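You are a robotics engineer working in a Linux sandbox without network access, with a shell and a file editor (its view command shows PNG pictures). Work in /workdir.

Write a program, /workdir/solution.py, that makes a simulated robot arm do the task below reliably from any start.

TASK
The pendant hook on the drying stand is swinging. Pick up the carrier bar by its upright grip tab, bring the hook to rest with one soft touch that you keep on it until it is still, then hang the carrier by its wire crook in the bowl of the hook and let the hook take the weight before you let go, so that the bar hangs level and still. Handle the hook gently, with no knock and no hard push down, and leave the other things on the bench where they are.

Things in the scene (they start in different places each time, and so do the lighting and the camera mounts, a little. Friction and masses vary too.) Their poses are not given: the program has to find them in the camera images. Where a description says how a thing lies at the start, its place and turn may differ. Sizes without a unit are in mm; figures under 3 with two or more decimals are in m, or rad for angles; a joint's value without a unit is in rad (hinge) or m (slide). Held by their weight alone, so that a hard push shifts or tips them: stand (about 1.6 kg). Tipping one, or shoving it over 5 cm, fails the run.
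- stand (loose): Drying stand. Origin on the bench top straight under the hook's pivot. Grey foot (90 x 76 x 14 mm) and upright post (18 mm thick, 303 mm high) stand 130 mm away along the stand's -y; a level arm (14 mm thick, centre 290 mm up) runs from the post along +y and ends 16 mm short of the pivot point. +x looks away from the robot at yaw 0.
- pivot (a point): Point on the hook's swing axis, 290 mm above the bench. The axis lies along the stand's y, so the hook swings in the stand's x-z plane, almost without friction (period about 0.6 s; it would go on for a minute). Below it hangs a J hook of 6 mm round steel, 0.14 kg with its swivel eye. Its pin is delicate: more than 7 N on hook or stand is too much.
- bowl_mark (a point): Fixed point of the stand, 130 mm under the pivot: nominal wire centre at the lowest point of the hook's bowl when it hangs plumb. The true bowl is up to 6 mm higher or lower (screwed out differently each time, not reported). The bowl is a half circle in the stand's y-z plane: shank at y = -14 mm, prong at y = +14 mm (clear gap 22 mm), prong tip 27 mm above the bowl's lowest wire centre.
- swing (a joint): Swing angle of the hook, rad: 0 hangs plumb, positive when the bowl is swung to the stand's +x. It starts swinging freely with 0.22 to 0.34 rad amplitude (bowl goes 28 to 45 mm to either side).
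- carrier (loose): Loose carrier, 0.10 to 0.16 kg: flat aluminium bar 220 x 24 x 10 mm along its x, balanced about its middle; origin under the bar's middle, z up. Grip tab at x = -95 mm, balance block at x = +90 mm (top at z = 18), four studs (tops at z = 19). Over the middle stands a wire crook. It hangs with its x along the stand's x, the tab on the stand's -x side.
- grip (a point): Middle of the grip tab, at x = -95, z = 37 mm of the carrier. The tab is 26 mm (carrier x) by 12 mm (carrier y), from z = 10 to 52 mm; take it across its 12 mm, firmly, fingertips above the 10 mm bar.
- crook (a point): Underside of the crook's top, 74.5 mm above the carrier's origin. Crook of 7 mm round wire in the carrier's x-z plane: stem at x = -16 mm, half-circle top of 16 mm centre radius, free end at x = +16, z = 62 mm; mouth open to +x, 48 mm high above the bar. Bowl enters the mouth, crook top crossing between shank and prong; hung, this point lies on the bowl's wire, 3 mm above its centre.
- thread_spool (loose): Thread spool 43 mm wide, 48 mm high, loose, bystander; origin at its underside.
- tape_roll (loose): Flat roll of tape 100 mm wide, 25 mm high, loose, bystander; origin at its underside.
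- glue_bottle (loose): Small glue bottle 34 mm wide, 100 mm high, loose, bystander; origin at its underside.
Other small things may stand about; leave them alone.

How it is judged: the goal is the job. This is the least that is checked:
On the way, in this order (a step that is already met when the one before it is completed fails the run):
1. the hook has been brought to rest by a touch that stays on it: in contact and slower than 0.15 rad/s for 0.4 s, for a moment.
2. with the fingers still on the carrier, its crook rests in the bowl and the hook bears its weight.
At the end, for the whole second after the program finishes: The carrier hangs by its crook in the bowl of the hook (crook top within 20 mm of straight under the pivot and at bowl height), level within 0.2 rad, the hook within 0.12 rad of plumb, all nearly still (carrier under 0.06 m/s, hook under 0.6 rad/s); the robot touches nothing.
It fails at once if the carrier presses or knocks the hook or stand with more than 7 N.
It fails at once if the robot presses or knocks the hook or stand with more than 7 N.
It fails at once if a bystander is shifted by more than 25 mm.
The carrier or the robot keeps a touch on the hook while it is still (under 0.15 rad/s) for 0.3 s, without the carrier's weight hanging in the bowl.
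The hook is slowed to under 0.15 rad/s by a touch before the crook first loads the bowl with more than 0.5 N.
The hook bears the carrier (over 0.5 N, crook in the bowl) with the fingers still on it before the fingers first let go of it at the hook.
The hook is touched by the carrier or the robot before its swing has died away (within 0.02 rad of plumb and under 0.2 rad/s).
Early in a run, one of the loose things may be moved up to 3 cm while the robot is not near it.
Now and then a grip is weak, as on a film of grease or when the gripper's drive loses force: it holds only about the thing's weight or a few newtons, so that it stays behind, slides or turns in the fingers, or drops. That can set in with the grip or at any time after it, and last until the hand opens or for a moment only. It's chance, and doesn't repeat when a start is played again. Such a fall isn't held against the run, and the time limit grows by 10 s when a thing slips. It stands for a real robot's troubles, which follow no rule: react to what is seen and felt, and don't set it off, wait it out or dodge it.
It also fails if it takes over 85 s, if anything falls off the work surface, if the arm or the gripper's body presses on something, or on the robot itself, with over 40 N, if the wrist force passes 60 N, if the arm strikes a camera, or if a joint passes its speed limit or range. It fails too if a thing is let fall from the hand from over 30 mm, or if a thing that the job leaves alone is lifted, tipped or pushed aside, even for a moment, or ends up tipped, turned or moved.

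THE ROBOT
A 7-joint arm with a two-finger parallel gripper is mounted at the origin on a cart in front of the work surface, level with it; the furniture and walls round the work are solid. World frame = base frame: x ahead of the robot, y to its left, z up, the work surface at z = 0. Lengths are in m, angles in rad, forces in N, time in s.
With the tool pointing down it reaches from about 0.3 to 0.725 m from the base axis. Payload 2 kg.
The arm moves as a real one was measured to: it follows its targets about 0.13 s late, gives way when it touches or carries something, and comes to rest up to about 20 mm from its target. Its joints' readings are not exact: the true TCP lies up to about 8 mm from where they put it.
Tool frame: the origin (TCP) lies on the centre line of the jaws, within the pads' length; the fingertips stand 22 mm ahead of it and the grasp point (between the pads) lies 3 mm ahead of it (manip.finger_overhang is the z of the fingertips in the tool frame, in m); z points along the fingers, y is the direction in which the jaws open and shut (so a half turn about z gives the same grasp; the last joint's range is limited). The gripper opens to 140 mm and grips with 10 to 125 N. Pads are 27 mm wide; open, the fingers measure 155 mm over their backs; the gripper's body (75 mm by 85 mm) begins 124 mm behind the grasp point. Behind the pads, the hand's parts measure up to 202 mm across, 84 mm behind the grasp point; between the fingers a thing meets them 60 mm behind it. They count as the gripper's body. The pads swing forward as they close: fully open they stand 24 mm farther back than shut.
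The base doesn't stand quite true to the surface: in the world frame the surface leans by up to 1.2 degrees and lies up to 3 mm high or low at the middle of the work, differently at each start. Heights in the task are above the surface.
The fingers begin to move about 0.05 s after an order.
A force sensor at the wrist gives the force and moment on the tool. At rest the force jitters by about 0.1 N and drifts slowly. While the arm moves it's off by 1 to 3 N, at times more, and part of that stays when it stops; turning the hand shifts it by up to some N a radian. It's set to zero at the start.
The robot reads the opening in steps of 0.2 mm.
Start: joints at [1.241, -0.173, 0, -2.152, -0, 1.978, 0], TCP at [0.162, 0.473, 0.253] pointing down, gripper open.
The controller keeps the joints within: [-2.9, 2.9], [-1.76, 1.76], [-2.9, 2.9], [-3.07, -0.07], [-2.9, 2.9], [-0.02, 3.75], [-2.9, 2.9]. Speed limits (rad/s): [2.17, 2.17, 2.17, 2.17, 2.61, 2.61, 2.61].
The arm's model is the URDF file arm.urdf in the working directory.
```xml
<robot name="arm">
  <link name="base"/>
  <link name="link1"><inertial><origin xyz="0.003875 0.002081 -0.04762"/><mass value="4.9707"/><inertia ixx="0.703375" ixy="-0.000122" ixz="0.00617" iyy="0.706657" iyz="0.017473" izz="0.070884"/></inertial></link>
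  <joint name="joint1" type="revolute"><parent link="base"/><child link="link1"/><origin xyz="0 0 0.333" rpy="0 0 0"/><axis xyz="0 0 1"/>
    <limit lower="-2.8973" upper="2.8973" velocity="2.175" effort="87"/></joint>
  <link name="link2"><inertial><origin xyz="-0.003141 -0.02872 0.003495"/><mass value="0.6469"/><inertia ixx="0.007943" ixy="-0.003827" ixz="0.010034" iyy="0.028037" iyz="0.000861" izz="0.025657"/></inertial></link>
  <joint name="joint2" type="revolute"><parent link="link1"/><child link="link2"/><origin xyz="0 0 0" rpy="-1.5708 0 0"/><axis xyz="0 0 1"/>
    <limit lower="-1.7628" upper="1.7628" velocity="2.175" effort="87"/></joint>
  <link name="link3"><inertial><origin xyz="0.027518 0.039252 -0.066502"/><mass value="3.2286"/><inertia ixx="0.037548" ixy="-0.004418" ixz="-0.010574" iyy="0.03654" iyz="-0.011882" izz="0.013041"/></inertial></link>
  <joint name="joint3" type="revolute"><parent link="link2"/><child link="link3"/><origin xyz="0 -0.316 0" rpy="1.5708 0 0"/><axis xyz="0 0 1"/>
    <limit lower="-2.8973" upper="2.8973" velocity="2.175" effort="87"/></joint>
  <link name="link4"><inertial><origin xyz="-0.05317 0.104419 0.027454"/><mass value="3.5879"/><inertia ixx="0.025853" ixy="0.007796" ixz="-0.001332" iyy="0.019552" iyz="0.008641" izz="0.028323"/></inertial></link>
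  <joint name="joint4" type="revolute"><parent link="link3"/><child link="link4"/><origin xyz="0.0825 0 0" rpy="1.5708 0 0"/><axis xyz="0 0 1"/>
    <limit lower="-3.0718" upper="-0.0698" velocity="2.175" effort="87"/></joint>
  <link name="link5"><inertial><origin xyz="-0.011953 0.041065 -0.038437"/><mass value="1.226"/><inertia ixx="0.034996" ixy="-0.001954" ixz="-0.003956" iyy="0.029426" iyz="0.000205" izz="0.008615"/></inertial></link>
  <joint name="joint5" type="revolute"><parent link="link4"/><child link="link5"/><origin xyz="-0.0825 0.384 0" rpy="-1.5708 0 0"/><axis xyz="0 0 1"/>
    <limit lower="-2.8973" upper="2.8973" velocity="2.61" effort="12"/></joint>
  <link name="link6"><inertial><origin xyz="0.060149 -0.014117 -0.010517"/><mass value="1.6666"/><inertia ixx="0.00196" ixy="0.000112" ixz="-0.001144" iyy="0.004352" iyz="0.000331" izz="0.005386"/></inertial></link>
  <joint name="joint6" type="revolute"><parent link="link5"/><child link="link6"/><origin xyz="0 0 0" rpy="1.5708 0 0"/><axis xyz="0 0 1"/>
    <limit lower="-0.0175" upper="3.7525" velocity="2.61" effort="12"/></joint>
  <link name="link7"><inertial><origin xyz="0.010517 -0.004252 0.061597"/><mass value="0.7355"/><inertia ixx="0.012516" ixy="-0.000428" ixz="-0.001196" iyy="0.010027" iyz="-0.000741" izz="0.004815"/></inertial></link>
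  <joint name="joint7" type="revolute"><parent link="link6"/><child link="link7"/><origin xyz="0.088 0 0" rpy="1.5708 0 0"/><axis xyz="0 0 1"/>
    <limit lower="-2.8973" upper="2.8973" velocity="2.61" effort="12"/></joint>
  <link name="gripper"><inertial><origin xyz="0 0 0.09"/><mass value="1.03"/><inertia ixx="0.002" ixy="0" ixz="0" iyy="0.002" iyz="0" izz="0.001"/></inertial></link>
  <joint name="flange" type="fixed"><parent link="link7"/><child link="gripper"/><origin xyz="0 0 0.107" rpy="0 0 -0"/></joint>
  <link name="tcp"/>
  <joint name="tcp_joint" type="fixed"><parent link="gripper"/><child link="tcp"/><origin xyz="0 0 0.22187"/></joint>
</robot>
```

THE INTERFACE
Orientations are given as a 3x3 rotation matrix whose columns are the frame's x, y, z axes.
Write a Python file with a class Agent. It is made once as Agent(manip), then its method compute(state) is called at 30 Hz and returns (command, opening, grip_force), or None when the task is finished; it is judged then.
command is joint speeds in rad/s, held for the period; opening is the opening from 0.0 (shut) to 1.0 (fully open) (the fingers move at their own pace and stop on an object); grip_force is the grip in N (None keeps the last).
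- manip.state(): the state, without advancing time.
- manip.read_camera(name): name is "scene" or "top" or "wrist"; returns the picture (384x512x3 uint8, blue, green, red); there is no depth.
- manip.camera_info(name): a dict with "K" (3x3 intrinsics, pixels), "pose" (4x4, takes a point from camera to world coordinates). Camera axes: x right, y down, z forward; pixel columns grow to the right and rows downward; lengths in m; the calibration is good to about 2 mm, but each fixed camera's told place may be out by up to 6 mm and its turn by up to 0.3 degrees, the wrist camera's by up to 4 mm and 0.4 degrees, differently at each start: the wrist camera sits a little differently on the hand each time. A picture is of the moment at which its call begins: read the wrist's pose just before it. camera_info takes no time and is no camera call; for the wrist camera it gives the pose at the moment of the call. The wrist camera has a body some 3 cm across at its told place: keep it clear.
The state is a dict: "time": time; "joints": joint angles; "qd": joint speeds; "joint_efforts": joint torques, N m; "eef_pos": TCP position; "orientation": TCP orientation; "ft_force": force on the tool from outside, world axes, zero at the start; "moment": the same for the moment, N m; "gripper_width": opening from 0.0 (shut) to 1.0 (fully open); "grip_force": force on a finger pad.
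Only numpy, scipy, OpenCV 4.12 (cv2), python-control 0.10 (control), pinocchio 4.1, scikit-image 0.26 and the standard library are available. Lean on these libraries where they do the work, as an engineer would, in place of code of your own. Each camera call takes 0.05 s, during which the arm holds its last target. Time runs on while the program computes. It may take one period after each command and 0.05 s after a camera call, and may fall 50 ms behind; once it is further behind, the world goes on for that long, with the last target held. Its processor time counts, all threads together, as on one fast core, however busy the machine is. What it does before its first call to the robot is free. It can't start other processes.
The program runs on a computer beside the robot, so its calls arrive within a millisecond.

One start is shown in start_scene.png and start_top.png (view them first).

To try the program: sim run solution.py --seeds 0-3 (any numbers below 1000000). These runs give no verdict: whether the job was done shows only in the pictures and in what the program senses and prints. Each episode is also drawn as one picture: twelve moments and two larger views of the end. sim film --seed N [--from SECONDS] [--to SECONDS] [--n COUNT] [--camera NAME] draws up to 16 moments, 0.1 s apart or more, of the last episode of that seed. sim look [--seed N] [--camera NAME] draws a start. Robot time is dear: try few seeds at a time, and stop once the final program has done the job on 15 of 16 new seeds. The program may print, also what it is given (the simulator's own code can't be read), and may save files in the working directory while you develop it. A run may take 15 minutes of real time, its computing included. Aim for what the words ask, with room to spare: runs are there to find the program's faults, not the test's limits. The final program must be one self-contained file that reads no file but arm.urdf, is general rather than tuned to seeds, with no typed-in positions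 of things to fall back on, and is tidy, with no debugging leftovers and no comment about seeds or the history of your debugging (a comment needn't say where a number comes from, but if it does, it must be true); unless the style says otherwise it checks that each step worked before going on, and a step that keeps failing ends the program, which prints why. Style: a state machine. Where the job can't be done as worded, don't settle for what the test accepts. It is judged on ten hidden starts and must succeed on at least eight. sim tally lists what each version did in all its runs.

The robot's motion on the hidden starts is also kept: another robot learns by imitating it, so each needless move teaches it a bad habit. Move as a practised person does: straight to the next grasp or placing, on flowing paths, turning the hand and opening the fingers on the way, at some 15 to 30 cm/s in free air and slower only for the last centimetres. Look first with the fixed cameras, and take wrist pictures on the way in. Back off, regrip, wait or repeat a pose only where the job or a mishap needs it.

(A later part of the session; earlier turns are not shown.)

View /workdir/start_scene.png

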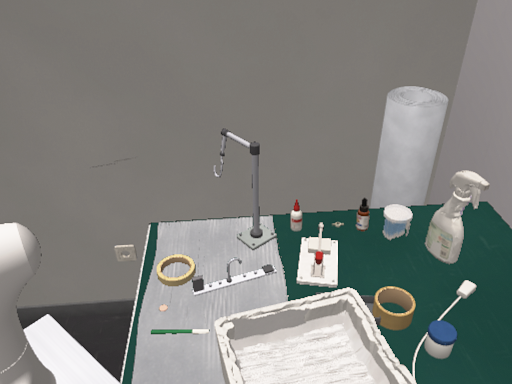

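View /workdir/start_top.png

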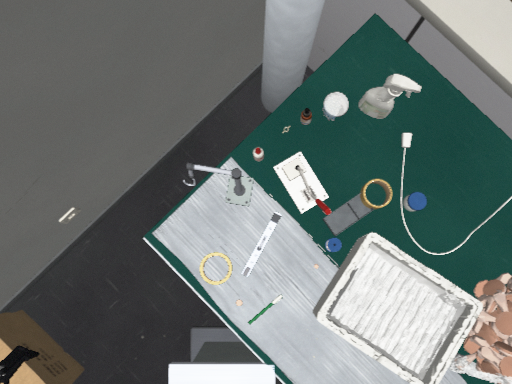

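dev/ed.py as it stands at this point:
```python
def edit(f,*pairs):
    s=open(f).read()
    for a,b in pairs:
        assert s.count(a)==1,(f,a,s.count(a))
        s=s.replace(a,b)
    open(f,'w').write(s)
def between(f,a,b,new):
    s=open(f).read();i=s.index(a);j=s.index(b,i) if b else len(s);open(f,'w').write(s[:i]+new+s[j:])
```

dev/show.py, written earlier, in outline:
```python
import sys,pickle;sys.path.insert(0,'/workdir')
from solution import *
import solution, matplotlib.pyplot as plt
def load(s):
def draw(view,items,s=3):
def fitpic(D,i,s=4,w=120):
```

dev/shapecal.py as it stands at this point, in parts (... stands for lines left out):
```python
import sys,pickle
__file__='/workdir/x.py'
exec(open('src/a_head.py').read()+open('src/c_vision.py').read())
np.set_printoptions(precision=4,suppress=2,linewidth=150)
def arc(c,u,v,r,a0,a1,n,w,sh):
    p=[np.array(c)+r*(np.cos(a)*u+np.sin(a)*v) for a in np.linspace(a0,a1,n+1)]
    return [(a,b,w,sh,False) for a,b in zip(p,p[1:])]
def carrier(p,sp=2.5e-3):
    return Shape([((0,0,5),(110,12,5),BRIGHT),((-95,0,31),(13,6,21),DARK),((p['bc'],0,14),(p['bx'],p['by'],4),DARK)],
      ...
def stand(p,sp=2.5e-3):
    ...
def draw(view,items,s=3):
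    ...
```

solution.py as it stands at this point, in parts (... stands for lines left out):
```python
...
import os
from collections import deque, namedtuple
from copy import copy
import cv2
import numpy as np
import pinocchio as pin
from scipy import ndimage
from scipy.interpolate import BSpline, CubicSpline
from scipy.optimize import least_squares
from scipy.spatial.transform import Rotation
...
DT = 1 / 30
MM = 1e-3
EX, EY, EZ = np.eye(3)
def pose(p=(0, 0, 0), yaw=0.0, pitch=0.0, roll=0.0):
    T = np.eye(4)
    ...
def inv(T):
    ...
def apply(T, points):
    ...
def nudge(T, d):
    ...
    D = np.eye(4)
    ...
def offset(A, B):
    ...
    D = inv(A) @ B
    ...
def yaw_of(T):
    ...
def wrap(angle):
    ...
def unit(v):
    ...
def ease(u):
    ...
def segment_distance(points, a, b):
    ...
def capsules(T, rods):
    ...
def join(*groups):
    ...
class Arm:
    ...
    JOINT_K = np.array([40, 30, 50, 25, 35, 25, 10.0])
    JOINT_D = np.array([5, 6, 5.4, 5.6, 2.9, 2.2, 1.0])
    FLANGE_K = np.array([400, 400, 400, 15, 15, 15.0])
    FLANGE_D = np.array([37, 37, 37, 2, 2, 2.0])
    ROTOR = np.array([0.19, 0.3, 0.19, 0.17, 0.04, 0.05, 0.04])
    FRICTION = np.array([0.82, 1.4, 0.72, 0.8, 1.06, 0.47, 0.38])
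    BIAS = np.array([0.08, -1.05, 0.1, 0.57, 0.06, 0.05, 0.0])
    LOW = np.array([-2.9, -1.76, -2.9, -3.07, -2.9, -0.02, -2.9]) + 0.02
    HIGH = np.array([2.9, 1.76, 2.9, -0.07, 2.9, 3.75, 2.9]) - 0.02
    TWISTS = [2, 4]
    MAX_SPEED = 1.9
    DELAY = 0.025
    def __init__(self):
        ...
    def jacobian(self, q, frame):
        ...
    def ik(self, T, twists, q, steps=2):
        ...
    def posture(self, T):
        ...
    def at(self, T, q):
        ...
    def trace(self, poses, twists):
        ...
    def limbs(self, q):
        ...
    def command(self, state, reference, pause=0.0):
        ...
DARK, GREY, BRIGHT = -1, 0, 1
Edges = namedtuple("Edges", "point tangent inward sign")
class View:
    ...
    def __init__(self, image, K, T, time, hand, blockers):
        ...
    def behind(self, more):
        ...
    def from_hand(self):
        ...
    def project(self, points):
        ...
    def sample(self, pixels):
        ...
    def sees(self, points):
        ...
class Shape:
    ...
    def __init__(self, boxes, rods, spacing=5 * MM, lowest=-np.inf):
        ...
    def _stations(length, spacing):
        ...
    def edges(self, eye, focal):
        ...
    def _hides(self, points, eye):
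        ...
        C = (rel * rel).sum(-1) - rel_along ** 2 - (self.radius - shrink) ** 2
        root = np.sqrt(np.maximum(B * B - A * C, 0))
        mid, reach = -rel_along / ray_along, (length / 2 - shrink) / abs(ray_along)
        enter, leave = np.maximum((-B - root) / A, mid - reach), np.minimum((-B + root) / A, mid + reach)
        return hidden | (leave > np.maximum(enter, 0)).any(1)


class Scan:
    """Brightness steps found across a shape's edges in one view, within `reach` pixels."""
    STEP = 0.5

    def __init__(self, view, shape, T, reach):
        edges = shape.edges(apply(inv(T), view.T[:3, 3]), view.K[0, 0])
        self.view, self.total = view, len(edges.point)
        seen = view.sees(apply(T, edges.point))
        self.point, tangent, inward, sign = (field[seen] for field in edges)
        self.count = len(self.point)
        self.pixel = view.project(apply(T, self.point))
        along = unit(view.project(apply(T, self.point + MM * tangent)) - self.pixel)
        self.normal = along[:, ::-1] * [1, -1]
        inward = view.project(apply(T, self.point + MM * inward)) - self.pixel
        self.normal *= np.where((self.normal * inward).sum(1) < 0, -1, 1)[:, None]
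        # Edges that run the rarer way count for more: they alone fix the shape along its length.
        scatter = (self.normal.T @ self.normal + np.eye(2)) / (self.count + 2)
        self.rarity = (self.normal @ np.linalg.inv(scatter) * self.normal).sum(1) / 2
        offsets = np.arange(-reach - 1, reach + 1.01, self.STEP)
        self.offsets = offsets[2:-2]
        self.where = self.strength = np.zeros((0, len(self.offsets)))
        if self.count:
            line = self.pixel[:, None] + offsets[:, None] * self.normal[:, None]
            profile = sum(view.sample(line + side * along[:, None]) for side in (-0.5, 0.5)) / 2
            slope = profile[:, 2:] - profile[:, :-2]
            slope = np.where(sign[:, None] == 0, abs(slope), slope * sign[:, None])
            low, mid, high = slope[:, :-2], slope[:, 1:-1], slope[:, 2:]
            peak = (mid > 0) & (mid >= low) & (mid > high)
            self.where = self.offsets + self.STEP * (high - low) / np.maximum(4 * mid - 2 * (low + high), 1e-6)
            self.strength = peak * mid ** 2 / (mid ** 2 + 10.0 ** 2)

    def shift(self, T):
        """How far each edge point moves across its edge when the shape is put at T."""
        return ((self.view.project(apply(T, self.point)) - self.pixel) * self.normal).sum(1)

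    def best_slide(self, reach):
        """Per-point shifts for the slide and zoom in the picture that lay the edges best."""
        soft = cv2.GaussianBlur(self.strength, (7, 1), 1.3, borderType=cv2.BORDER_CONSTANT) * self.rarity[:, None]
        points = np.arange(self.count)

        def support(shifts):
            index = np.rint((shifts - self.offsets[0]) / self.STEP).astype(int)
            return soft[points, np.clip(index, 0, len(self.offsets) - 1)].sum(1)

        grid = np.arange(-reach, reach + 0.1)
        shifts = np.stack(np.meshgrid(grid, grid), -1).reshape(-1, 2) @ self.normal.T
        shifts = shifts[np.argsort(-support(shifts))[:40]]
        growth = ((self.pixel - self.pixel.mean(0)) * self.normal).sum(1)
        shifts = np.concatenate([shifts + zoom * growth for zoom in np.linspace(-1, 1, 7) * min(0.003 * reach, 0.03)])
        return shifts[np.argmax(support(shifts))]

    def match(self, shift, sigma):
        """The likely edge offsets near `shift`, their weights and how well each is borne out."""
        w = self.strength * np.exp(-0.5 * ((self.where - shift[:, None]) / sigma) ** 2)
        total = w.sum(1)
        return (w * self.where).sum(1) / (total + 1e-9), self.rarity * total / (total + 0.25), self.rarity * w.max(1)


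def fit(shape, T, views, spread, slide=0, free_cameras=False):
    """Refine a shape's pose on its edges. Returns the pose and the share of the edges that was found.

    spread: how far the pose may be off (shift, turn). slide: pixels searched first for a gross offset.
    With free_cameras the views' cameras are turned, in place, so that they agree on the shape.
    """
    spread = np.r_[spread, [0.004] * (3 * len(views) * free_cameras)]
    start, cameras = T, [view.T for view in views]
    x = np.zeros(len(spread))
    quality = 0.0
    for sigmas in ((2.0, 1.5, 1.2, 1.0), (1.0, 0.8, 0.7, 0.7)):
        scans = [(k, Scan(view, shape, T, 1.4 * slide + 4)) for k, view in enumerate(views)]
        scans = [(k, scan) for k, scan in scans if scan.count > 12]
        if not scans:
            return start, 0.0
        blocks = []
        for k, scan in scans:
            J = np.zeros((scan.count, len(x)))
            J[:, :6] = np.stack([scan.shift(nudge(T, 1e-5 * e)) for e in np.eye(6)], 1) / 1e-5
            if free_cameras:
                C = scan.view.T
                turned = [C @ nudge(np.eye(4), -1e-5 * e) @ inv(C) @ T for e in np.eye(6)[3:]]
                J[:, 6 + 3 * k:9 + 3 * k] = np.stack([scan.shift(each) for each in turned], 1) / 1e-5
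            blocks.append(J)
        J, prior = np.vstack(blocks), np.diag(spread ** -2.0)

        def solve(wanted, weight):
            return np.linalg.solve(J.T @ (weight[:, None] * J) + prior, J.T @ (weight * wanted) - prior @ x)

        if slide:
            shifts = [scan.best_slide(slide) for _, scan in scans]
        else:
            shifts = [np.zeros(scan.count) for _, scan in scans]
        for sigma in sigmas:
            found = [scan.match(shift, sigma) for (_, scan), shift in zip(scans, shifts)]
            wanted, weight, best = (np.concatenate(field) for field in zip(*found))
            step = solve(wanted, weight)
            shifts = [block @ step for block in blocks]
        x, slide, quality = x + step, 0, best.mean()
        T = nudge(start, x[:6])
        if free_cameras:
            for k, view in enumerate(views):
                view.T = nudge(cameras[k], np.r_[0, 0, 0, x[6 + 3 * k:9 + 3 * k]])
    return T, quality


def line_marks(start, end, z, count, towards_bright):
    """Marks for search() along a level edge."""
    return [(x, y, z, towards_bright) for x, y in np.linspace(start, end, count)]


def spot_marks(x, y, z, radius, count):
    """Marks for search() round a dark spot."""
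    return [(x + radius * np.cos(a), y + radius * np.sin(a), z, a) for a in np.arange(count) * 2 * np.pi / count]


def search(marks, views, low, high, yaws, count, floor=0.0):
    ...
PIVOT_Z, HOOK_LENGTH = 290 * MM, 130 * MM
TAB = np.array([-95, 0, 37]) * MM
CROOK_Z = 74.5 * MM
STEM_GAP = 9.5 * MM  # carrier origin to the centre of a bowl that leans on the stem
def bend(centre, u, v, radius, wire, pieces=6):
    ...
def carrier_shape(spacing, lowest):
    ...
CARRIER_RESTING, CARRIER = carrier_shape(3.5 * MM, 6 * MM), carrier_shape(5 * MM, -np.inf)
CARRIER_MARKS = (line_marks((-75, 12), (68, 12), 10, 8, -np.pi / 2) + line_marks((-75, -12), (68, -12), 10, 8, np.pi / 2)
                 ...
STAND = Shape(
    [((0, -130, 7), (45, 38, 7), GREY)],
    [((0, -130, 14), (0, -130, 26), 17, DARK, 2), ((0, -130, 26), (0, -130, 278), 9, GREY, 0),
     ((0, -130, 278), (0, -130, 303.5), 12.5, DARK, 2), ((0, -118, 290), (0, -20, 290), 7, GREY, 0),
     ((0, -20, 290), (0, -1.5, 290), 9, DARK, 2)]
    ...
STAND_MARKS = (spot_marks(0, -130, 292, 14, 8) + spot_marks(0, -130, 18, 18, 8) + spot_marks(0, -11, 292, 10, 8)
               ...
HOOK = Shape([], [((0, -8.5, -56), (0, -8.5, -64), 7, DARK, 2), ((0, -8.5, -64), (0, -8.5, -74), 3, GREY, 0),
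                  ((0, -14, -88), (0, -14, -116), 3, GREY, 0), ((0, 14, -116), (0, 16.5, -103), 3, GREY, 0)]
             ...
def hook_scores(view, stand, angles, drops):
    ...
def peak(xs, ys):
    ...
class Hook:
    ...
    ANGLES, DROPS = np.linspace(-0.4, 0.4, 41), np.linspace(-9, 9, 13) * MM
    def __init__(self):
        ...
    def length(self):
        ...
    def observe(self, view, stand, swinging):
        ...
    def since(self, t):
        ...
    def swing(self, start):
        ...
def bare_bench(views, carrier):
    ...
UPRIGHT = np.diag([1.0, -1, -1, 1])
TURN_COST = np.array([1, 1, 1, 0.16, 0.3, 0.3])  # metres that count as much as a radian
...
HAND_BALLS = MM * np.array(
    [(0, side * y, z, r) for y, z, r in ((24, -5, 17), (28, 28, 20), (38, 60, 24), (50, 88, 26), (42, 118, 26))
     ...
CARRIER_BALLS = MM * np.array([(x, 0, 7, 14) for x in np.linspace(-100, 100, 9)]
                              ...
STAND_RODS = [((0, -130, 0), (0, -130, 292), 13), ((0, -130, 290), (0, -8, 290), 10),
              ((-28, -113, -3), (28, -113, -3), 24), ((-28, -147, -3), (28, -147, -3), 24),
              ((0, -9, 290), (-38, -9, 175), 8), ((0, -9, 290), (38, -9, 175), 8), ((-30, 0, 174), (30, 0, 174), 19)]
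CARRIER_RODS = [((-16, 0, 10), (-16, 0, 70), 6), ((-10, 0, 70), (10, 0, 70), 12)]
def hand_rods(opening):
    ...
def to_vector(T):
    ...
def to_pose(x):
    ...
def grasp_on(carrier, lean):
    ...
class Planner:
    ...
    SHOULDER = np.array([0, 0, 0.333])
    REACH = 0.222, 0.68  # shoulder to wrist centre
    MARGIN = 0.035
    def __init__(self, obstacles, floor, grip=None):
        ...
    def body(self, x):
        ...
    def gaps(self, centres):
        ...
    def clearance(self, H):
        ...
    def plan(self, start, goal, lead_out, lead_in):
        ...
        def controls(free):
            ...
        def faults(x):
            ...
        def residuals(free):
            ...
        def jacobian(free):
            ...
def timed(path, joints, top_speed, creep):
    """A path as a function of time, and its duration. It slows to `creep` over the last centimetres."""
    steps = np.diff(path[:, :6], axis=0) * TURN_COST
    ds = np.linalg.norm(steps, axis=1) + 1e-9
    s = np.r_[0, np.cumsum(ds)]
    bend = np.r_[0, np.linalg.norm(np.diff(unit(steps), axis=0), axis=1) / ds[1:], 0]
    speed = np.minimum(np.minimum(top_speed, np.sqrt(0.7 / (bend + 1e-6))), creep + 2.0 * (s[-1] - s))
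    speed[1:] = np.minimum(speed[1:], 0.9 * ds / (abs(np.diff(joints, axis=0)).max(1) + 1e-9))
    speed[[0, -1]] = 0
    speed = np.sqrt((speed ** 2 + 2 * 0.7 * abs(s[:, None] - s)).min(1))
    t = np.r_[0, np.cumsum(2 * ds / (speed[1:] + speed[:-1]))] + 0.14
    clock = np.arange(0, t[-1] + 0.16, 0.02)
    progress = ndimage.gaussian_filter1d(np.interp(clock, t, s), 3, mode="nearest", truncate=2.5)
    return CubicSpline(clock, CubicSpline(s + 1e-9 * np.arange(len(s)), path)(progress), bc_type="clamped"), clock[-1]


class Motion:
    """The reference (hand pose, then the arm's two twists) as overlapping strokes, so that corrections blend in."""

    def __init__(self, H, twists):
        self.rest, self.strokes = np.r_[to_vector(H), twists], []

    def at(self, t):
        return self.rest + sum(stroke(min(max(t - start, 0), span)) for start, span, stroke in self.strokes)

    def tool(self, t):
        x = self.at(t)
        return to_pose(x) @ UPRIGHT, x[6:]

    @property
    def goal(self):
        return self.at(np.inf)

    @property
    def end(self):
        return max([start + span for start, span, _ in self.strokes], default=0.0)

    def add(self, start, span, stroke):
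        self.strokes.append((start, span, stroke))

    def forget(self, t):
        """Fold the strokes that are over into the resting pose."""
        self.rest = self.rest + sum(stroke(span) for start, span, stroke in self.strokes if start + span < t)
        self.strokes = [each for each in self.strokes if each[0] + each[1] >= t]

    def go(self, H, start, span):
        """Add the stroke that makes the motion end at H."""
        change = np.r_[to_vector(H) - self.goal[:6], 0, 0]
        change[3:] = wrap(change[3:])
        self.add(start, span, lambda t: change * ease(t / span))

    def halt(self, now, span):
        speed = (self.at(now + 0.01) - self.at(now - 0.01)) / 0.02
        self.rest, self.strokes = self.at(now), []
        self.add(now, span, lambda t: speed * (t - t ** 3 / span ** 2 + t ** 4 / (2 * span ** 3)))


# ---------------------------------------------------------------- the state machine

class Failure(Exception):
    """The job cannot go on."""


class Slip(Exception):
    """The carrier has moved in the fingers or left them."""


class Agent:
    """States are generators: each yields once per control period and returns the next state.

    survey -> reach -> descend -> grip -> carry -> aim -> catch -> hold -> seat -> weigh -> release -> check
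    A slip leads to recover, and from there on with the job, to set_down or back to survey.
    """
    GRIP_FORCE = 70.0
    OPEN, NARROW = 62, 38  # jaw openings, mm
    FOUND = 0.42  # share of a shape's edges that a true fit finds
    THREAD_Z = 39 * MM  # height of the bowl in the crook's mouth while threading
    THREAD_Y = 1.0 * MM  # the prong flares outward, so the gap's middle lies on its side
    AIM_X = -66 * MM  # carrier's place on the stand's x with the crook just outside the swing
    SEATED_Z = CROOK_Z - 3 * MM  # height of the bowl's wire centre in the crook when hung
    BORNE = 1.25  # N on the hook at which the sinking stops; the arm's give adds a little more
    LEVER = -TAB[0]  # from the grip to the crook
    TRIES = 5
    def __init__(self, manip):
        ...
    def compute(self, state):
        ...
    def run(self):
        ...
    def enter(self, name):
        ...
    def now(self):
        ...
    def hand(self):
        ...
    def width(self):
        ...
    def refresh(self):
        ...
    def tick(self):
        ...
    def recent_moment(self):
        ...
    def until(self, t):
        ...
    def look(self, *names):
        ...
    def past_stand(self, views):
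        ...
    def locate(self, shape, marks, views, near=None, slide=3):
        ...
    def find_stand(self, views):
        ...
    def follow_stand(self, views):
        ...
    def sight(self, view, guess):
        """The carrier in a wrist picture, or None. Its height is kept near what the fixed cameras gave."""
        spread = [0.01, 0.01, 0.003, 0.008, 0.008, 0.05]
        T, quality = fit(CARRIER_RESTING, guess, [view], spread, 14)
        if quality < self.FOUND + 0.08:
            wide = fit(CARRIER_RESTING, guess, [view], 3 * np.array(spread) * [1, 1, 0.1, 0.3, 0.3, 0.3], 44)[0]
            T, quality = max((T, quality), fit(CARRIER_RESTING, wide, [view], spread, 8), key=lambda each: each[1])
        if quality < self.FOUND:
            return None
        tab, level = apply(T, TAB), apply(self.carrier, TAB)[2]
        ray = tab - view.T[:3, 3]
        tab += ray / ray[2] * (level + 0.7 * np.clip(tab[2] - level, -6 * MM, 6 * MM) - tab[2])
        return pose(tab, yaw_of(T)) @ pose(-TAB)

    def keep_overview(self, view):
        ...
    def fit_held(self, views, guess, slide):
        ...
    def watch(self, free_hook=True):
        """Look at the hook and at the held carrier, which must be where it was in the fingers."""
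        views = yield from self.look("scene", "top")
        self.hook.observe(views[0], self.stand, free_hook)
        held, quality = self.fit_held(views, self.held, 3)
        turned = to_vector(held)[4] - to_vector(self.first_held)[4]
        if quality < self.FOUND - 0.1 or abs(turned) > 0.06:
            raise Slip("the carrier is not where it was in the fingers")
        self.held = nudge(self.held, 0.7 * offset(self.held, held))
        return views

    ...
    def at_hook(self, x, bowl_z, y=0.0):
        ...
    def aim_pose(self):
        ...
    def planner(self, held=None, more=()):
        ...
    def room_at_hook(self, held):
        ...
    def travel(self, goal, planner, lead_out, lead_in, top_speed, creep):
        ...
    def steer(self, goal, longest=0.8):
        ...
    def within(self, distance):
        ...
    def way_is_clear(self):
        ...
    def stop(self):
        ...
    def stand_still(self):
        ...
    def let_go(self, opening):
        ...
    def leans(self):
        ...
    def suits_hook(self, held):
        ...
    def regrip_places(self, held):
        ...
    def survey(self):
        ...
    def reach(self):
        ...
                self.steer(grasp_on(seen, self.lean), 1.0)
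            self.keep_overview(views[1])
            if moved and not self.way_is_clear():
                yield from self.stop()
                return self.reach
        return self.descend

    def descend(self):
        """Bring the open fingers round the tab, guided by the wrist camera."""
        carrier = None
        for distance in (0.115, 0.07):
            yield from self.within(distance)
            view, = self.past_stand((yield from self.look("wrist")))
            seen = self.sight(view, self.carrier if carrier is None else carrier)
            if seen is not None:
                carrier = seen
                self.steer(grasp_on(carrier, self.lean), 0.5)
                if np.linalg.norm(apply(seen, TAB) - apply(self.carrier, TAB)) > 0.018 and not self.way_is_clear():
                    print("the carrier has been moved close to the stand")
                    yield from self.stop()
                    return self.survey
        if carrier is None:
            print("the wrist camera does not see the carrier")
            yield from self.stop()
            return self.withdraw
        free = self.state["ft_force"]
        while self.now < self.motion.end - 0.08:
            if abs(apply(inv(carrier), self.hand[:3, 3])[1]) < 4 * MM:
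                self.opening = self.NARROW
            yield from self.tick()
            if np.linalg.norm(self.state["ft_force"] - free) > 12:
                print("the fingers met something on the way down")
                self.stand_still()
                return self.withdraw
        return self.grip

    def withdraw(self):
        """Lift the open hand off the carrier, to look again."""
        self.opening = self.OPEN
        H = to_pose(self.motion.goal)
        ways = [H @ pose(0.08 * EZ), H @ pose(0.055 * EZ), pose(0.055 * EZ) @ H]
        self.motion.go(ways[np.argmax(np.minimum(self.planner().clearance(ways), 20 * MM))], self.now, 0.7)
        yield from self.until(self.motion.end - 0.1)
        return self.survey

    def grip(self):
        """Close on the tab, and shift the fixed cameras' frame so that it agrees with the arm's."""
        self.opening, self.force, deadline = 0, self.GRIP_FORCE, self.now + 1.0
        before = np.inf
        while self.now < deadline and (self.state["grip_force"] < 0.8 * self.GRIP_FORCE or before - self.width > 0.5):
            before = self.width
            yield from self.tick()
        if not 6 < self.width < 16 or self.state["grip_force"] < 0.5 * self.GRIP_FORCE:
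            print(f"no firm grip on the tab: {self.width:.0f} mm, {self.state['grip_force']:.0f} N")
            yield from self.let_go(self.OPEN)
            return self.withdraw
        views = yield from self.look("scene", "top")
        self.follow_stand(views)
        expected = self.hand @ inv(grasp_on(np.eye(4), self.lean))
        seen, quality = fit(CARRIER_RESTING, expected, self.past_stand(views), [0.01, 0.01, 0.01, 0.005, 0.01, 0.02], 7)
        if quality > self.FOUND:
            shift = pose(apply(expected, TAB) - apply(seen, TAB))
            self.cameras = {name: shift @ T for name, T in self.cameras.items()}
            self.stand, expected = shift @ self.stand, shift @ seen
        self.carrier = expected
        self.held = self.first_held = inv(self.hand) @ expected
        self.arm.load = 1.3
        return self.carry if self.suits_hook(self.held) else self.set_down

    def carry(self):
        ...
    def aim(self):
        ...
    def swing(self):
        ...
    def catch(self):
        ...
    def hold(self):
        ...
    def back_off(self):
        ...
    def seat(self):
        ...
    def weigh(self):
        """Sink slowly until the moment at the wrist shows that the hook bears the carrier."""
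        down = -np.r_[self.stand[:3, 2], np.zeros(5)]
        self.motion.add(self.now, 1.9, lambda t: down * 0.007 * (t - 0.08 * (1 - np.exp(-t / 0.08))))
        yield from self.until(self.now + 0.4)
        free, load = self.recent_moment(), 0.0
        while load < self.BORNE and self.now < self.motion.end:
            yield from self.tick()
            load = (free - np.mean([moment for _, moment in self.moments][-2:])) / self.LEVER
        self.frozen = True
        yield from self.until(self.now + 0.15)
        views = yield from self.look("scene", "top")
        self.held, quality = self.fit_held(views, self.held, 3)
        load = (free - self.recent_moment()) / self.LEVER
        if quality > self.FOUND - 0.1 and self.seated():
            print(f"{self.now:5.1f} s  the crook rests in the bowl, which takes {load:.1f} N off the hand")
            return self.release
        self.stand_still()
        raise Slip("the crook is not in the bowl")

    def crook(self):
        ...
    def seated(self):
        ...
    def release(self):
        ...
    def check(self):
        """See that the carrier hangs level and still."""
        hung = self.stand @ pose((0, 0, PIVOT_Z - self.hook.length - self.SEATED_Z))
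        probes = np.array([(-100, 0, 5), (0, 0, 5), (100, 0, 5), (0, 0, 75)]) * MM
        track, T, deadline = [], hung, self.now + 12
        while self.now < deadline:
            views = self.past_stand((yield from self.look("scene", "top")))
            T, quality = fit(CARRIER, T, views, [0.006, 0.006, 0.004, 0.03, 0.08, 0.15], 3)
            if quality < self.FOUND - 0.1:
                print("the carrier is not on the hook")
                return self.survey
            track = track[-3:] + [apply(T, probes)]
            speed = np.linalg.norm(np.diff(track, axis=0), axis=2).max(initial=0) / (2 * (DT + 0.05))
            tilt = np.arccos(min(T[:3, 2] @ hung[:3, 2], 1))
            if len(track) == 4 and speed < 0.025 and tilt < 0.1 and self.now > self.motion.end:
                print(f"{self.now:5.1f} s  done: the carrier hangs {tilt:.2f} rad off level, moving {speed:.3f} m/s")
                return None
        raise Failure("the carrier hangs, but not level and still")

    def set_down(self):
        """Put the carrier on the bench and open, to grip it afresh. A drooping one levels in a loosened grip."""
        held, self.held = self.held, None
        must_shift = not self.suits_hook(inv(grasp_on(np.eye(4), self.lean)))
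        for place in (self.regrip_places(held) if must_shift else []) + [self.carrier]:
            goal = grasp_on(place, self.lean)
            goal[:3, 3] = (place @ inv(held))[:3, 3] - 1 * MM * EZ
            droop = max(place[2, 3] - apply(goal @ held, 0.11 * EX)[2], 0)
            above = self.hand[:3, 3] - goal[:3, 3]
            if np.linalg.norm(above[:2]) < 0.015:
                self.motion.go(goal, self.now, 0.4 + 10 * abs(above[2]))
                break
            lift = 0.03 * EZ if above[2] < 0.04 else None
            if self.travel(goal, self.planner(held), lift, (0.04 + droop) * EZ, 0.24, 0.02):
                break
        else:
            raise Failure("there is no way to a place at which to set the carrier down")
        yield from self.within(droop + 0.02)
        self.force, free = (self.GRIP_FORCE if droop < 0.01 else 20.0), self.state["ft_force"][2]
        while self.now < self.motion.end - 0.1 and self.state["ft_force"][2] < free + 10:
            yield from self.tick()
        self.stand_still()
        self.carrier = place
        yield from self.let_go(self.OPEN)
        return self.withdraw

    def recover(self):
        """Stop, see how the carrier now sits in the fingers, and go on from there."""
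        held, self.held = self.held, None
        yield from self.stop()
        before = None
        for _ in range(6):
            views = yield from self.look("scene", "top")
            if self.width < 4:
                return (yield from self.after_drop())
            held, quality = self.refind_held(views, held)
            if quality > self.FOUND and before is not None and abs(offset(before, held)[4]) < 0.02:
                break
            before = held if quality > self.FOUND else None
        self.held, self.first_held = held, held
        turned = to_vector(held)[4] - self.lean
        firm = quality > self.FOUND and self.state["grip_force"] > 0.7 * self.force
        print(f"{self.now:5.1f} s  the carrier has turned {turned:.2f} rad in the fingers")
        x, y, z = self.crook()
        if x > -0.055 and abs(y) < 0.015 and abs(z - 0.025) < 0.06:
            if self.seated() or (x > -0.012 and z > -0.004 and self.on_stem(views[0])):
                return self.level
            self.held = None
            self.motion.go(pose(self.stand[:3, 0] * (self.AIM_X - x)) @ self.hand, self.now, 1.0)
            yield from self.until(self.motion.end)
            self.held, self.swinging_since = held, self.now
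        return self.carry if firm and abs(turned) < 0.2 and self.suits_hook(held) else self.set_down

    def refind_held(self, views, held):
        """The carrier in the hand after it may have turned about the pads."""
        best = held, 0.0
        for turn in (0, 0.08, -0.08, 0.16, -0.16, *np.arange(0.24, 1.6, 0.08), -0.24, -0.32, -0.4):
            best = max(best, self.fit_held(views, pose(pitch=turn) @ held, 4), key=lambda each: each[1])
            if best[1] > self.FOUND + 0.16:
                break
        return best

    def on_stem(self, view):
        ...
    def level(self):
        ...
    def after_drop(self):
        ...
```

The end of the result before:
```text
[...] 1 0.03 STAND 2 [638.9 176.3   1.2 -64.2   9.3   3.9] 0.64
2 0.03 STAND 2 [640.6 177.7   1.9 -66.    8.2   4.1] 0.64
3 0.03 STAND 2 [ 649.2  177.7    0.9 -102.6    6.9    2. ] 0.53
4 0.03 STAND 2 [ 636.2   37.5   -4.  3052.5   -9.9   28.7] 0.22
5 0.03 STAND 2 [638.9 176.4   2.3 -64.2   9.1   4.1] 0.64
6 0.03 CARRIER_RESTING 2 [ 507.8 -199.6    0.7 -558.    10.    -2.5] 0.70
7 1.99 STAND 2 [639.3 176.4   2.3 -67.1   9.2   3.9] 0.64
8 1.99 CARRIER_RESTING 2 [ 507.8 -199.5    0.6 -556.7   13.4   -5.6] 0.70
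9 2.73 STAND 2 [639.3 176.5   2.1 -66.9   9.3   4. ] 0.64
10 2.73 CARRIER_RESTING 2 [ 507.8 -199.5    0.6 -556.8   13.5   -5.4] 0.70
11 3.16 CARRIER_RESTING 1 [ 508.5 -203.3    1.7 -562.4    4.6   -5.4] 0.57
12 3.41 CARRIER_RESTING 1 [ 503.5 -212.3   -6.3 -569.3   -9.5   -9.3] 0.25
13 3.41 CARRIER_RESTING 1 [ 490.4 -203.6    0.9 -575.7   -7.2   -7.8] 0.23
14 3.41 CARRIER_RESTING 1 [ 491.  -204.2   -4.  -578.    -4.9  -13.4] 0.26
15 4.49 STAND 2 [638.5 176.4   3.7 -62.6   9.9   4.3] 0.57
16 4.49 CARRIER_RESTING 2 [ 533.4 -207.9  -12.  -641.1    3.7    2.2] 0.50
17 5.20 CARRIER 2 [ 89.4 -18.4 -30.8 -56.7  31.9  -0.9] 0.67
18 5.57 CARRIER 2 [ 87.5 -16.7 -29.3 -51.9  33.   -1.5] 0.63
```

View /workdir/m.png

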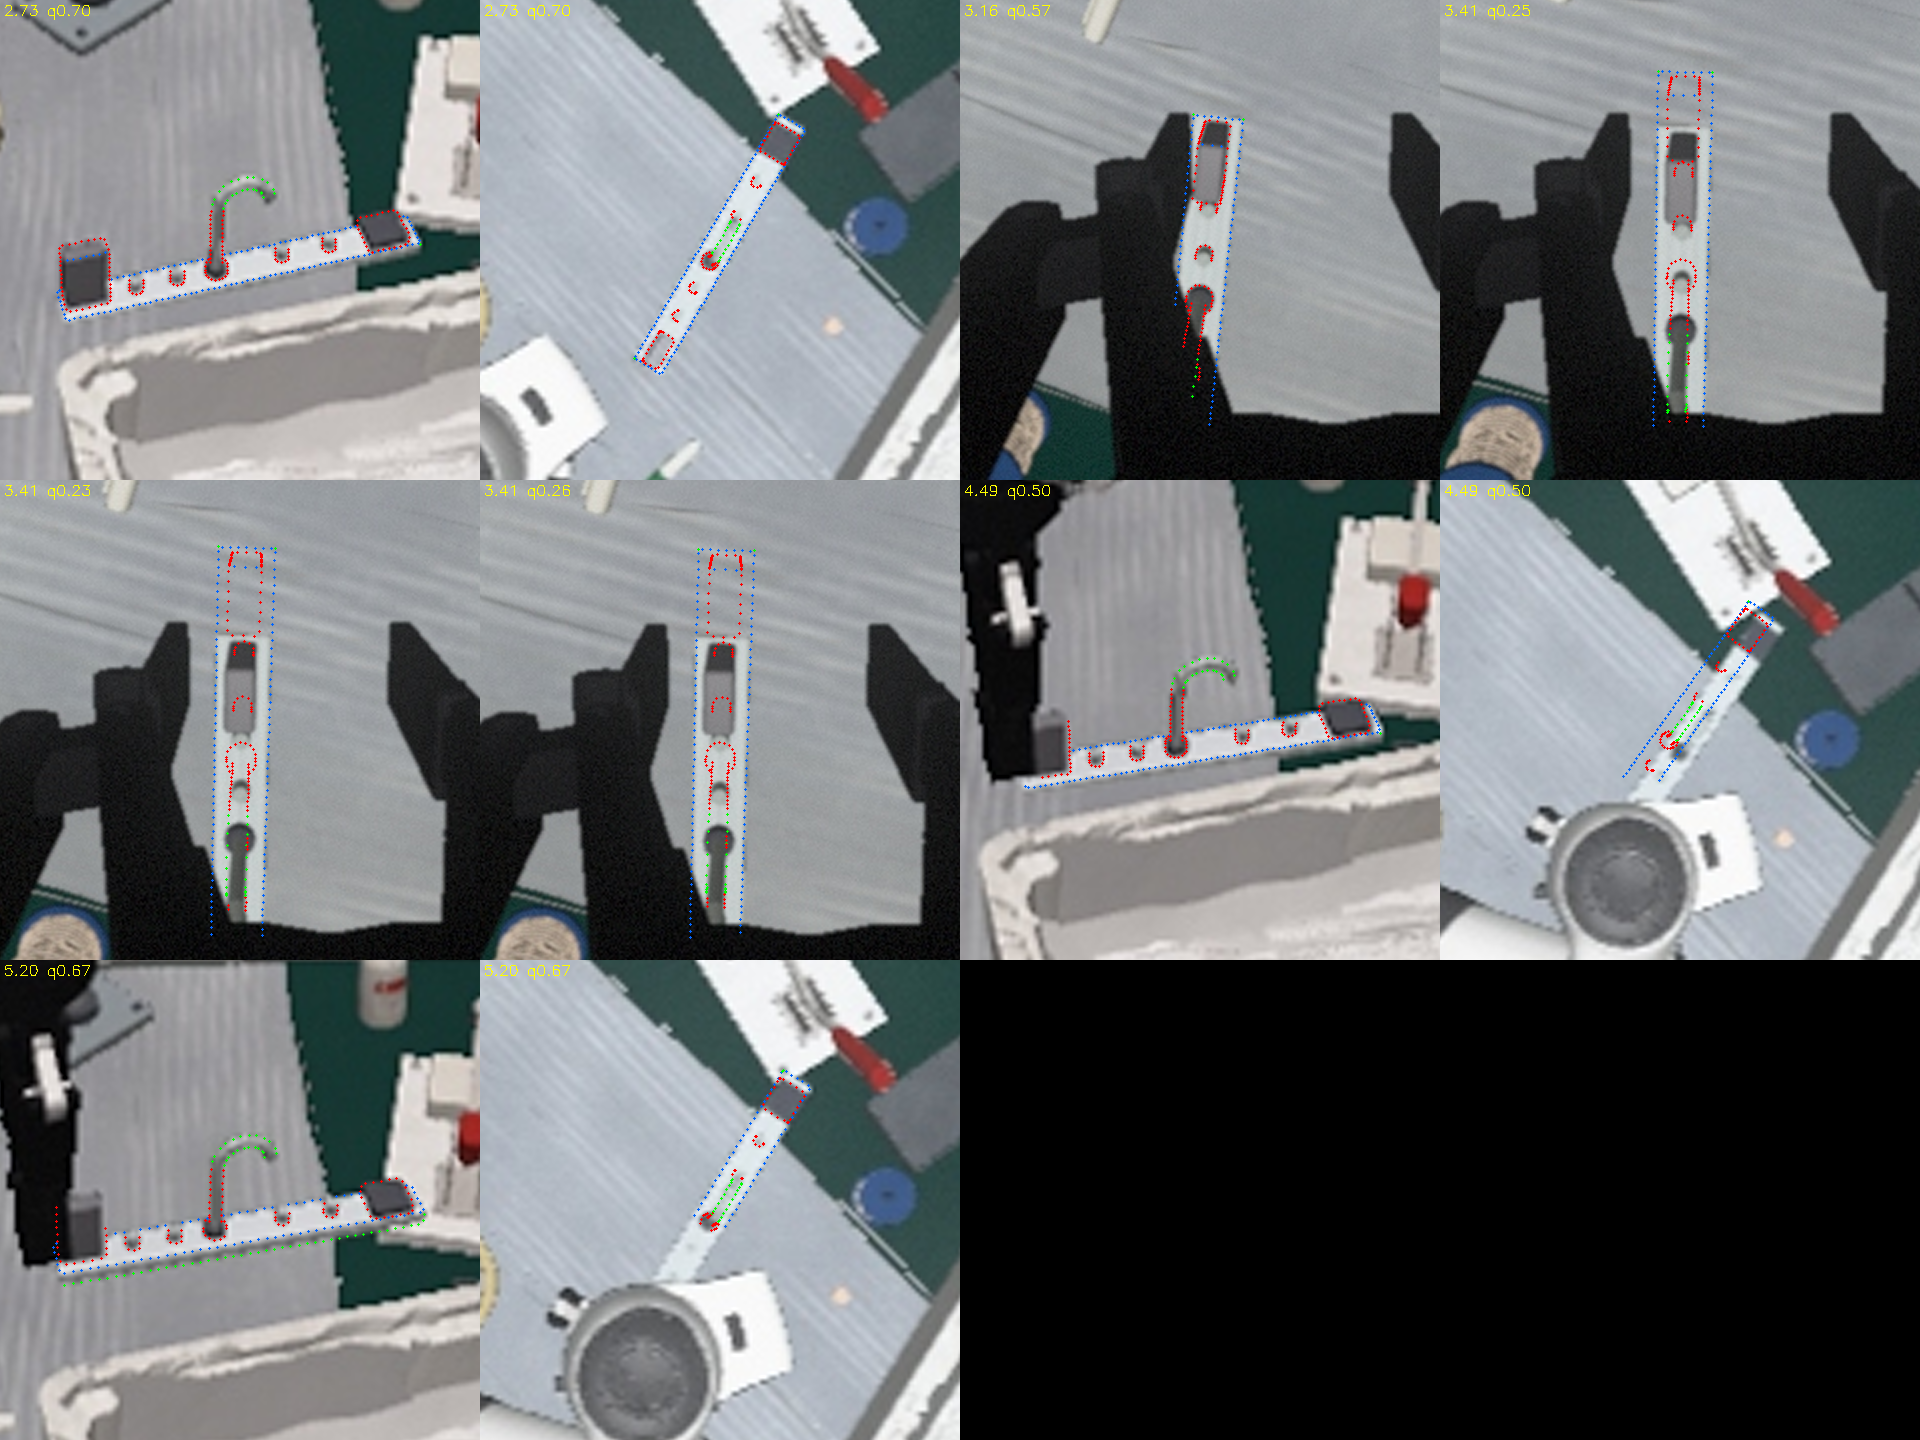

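```bash
cd /workdir; python3 - <<'E'
import sys;sys.path.insert(0,'dev')
from ed import *
f='src/c_vision.py'
between(f,'class Scan:','def line_marks','''class Scan:
    """A shape's edges as one view shows them, and the brightness steps found a few pixels across each."""
    STEP = 0.5
    OFFSETS = np.arange(-5, 5.01, STEP)

    def __init__(self, view, shape, T):
        edges = shape.edges(apply(inv(T), view.T[:3, 3]), view.K[0, 0])
        seen = view.sees(apply(T, edges.point))
        self.point, tangent, inward, self.sign = (field[seen] for field in edges)
        self.view, self.count = view, len(self.point)
        if self.count == 0:
            return
        self.pixel = view.project(apply(T, self.point))
        along = unit(view.project(apply(T, self.point + MM * tangent)) - self.pixel)
        self.normal = along[:, ::-1] * [1, -1]
        inward = view.project(apply(T, self.point + MM * inward)) - self.pixel
        self.normal *= np.where((self.normal * inward).sum(1) < 0, -1, 1)[:, None]
        # Edges that run the rarer way count for more: they alone fix the shape along its length.
        scatter = (self.normal.T @ self.normal + np.eye(2)) / (self.count + 2)
        self.rarity = (self.normal @ np.linalg.inv(scatter) * self.normal).sum(1) / 2

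        line = self.pixel[:, None] + self.OFFSETS[:, None] * self.normal[:, None]
        profile = sum(view.sample(line + side * along[:, None]) for side in (-0.5, 0.5)) / 2
        slope = self.signed(profile[:, 2:] - profile[:, :-2])
        low, mid, high = slope[:, :-2], slope[:, 1:-1], slope[:, 2:]
        self.where = self.OFFSETS[2:-2] + self.STEP * (high - low) / np.maximum(4 * mid - 2 * (low + high), 1e-6)
        self.strength = ((mid > 0) & (mid >= low) & (mid > high)) * mid ** 2 / (mid ** 2 + 10.0 ** 2)

    def signed(self, slope):
        return np.where(self.sign[:, None] == 0, abs(slope), slope * self.sign[:, None].astype(np.float32))

    def shift(self, T):
        """How far each edge point moves across its edge when the shape is put at T."""
        return ((self.view.project(apply(T, self.point)) - self.pixel) * self.normal).sum(1)

    def best_slide(self, reach):
        """Per-point shifts for the slide and zoom in the picture that lay the edges best."""
        stride, pad = 1 + reach // 20, reach + 10
        corner = self.pixel.min(0).astype(int) - pad
        size = self.pixel.max(0).astype(int) + pad + 1 - corner
        patch = cv2.getRectSubPix(self.view.grey, tuple(size.tolist()), tuple((corner + (size - 1) / 2).tolist()))
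        gy, gx = np.gradient(cv2.GaussianBlur(patch, (0, 0), 0.6 * stride))
        scale = np.hypot(gx, gy) + 5 / stride
        gx, gy, normal = (gx / scale).ravel(), (gy / scale).ravel(), self.normal.astype(np.float32)

        def support(pixels, slides):
            index = (np.rint(pixels - corner).astype(int) @ [1, size[0]])[:, None] + slides @ [1, size[0]]
            return self.rarity @ np.maximum(self.signed(gx[index] * normal[:, :1] + gy[index] * normal[:, 1:]), 0)

        grid = np.arange(-reach, reach + 1, stride)
        slides = np.stack(np.meshgrid(grid, grid), -1).reshape(-1, 2)
        slides = slides[np.argsort(-support(self.pixel, slides))[:40]]
        growth = np.clip(min(0.003 * reach, 0.03) * (self.pixel - self.pixel.mean(0)), -8, 8)
        zooms = np.linspace(-1, 1, 7) if reach > 4 else [0]
        scores = np.array([support(self.pixel + zoom * growth, slides) for zoom in zooms])
        zoom, slide = np.unravel_index(scores.argmax(), scores.shape)
        return ((slides[slide] + zooms[zoom] * growth) * self.normal).sum(1)

    def match(self, shift, sigma):
        """The likely edge offsets near `shift`, their weights and how well each is borne out."""
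        w = self.strength * np.exp(-0.5 * ((self.where - shift[:, None]) / sigma) ** 2)
        total = w.sum(1)
        return (w * self.where).sum(1) / (total + 1e-9), self.rarity * total / (total + 0.25), self.rarity * w.max(1)


def fit(shape, T, views, spread, slide=0, free_cameras=False):
    """Refine a shape's pose on its edges. Returns the pose and the share of the edges that was found.

    spread: how far the pose may be off (shift, turn). slide: pixels searched first for a gross offset.
    With free_cameras the views' cameras are turned, in place, so that they agree on the shape.
    """
    prior = np.diag(np.r_[spread, [0.004] * (3 * len(views) * free_cameras)] ** -2.0)
    start, cameras = T, [view.T for view in views]
    x, quality = np.zeros(len(prior)), 0.0
    for sigmas in [()] * (slide > 0) + [(1.8, 1.4, 1.2, 1.0), (1.0, 0.8, 0.7, 0.7)]:
        scans, blocks = [], []
        for k, view in enumerate(views):
            scan = Scan(view, shape, T)
            if scan.count > 12:
                J = np.zeros((scan.count, len(x)))
                J[:, :6] = np.stack([scan.shift(nudge(T, 1e-5 * e)) for e in np.eye(6)], 1) / 1e-5
                if free_cameras:
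                    turned = [nudge(view.T, -1e-5 * e) @ inv(view.T) @ T for e in np.eye(6)[3:]]
                    J[:, 6 + 3 * k:9 + 3 * k] = np.stack([scan.shift(each) for each in turned], 1) / 1e-5
                scans.append(scan)
                blocks.append(J)
        if not scans:
            return start, 0.0
        J, step = np.vstack(blocks), np.zeros(len(x))

        def solve(wanted, weight):
            return np.linalg.solve(J.T @ (weight[:, None] * J) + prior, J.T @ (weight * wanted) - prior @ x)

        if not sigmas:
            step = solve(np.concatenate([scan.best_slide(slide) for scan in scans]), np.ones(len(J)))
        for sigma in sigmas:
            found = [scan.match(block @ step, sigma) for scan, block in zip(scans, blocks)]
            wanted, weight, support = (np.concatenate(field) for field in zip(*found))
            step, quality = solve(wanted, weight), support.mean()
        x = x + step
        T = nudge(start, x[:6])
        if free_cameras:
            for k, view in enumerate(views):
                view.T = nudge(cameras[k], np.r_[0, 0, 0, x[6 + 3 * k:9 + 3 * k]])
    return T, quality


''')
f='src/f_agent.py'
between(f,'    def descend(','    def withdraw(','''    def descend(self):
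        """Bring the open fingers round the tab, guided by the wrist camera."""
        carrier, looks, sighted_at = self.carrier, [0.115, 0.075, 0.04], np.inf
        while looks:
            distance = looks.pop(0)
            yield from self.within(distance)
            view, = self.past_stand((yield from self.look("wrist")))
            seen = self.sight(view, carrier)
            if seen is None:
                continue
            jump, goal = np.linalg.norm(apply(seen, TAB) - apply(carrier, TAB)), grasp_on(seen, self.lean)
            carrier, sighted_at = seen, distance
            if jump > 0.02 and self.planner().clearance(goal) < 12 * MM:
                print("the carrier has been moved close to the stand")
                yield from self.stop()
                return self.withdraw
            if jump > 0.015 and distance < 0.1:
                self.motion.halt(self.refresh(), 0.15)
                self.motion.go(goal @ pose(0.05 * EZ), self.now, 0.5)
                self.motion.go(goal, self.now + 0.35, 0.8)
                self.carrier = seen
                return self.descend
            self.steer(goal, 0.5)
        if sighted_at > 0.1:
            print("the wrist camera does not see the carrier")
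            yield from self.stop()
            return self.withdraw
        free = self.state["ft_force"]
        while self.now < self.motion.end - 0.08:
            if abs(apply(inv(carrier), self.hand[:3, 3])[1]) < 4 * MM:
                self.opening = self.NARROW
            yield from self.tick()
            if np.linalg.norm(self.state["ft_force"] - free) > 12:
                print("the fingers met something on the way down")
                self.stand_still()
                return self.withdraw
        return self.grip

''')
edit(f,('''        if quality < self.FOUND + 0.08:
            wide = fit(CARRIER_RESTING, guess, [view], 3 * np.array(spread) * [1, 1, 0.1, 0.3, 0.3, 0.3], 44)[0]
''','''        if quality < self.FOUND + 0.05:
            wide = fit(CARRIER_RESTING, guess, [view], [0.03, 0.03, 0.001, 0.005, 0.005, 0.05], 56)[0]
'''),
("quality < self.FOUND - 0.1 or abs(turned)","quality < self.FOUND or abs(turned)"),
("quality > self.FOUND - 0.1 and self.seated()","quality > self.FOUND and self.seated()"),
("if quality < self.FOUND - 0.1:\n                print(\"the carrier is not on","if quality < self.FOUND - 0.05:\n                print(\"the carrier is not on"),
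("FOUND = 0.42","FOUND = 0.45"),
("[0.01, 0.01, 0.01, 0.005, 0.01, 0.02], 7)\n        if quality > self.FOUND:","[0.01, 0.01, 0.01, 0.005, 0.01, 0.02], 9)\n        if quality > self.FOUND + 0.1:"),
("pose(pitch=turn) @ held, 4)","pose(pitch=turn) @ held, 7)"),
("(0, 0.08, -0.08, 0.16, -0.16, *np.arange(0.24, 1.6, 0.08), -0.24, -0.32, -0.4)","(0, 0.1, -0.1, 0.2, -0.2, 0.3, -0.3, *np.arange(0.4, 1.6, 0.1), -0.4)"),
("best[1] > self.FOUND + 0.16","best[1] > self.FOUND + 0.12"),
("for _ in range(6):","for _ in range(4):"),
("droop < 0.01 else 20.0","droop < 0.01 else 10.0"),
)
E
cat src/[a-f]_*.py > solution.py; cat > dev/t10.py <<'E'
from show import *
import time,glob
rng=np.random.default_rng(0);np.set_printoptions(precision=2)
Q={}
for s in sys.argv[1:]:
  D=load(s);done=set()
  for i,(t,n,T0,T,q,vs) in reversed(list(enumerate(D['F']))):
    if len(vs)==1 and q>.45 and t not in done:
        done.add(t);a=Agent(None)
        v=copy(D['views'][round(vs[0][0],4)][1]);v.blockers=vs[0][2];R=[];c=time.process_time()
        for k in range(12):
            d=np.r_[unit(rng.normal(size=2))*rng.uniform(0,.038),rng.uniform(-.005,.005),0,0,rng.uniform(-.02,.02)]
            a.carrier=nudge(T,d);T2=a.sight(v,a.carrier);R.append(99 if T2 is None else np.linalg.norm((apply(T2,TAB)-apply(T,TAB))[:2])*1e3)
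        print(s,round(t,2),round(q,2),np.round(R).astype(int),round((time.process_time()-c)/12,3))
    if len(vs)==2 and q>.55:Q.setdefault(n,[]).append(q)
for n in Q:print(n,np.percentile(Q[n],[0,5,50]))
E
OMP_NUM_THREADS=1 python3 dev/t10.py 0 2 5 7 9 12 13 11 28 54 59
```

```text
0 3.21 0.69 [0 0 1 0 0 0 0 0 0 0 0 0] 0.034
0 2.92 0.64 [0 0 1 0 0 1 0 0 0 1 1 0] 0.029
2 3.48 0.64 [0 0 0 0 0 0 0 0 0 0 0 0] 0.027
2 3.19 0.63 [0 0 1 1 1 0 0 1 1 0 0 0] 0.017
5 3.38 0.67 [0 0 0 0 0 0 0 0 0 0 0 0] 0.03
5 3.06 0.63 [0 1 0 0 1 0 1 0 0 0 0 0] 0.032
7 5.39 0.67 [0 0 0 0 0 0 0 0 0 0 0 0] 0.026
7 5.01 0.68 [0 0 0 0 0 0 0 0 0 0 0 0] 0.023
9 3.25 0.67 [0 0 0 0 0 0 0 0 0 0 0 0] 0.029
9 2.97 0.61 [1 0 0 0 1 0 0 0 0 1 0 1] 0.025
12 3.32 0.7 [0 0 0 0 0 0 0 0 0 0 0 1] 0.027
12 3.07 0.66 [0 1 1 0 1 1 0 1 0 0 0 1] 0.015
13 16.69 0.72 [0 0 0 0 0 0 0 0 0 0 0 0] 0.018
13 16.32 0.67 [1 0 1 0 1 1 0 1 1 0 0 1] 0.035
13 7.87 0.7 [0 0 0 0 0 0 0 0 0 0 0 0] 0.04
13 7.45 0.52 [ 1  0  0  0 99  0  1  1  0 99  0  0] 0.024
13 3.16 0.57 [0 0 0 0 0 1 0 0 1 0 1 1] 0.023
11 11.97 0.63 [0 0 0 0 0 0 1 0 0 0 0 0] 0.023
11 11.65 0.63 [0 0 0 0 0 0 0 0 0 0 0 0] 0.024
11 8.76 0.55 [0 0 0 0 0 0 0 0 0 0 0 0] 0.026
11 3.67 0.46 [0 0 0 0 0 0 0 0 0 0 0 0] 0.028
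28 9.77 0.61 [0 0 0 0 0 1 0 1 0 1 1 1] 0.025
28 8.52 0.62 [ 2 99  1  2  2  0  1  2 99  2  0 99] 0.023
28 3.42 0.53 [ 1  3  1  1  2 99  2  2  3  3 99  3] 0.029
28 3.07 0.56 [ 3  1  1  5  1  2  0  0 99  1  1  2] 0.022
54 10.43 0.5 [0 0 1 2 1 1 1 0 0 1 0 0] 0.039
54 9.32 0.54 [ 2  1  3  3 99  1  1  1 99  3  2  0] 0.016
54 4.08 0.56 [ 3  2  2  3  1 99  1  2  3  3  1  3] 0.025
54 3.87 0.55 [ 2  2  2  3 99  0 99  2  2  1  2  9] 0.026
59 3.41 0.69 [0 0 0 0 0 0 0 4 0 0 0 0] 0.017
59 3.12 0.61 [0 0 1 0 1 0 0 1 1 0 0 0] 0.019
CARRIER [0.57 0.63 0.68]
STAND [0.56 0.61 0.69]
CARRIER_RESTING [0.66 0.68 0.73]
```

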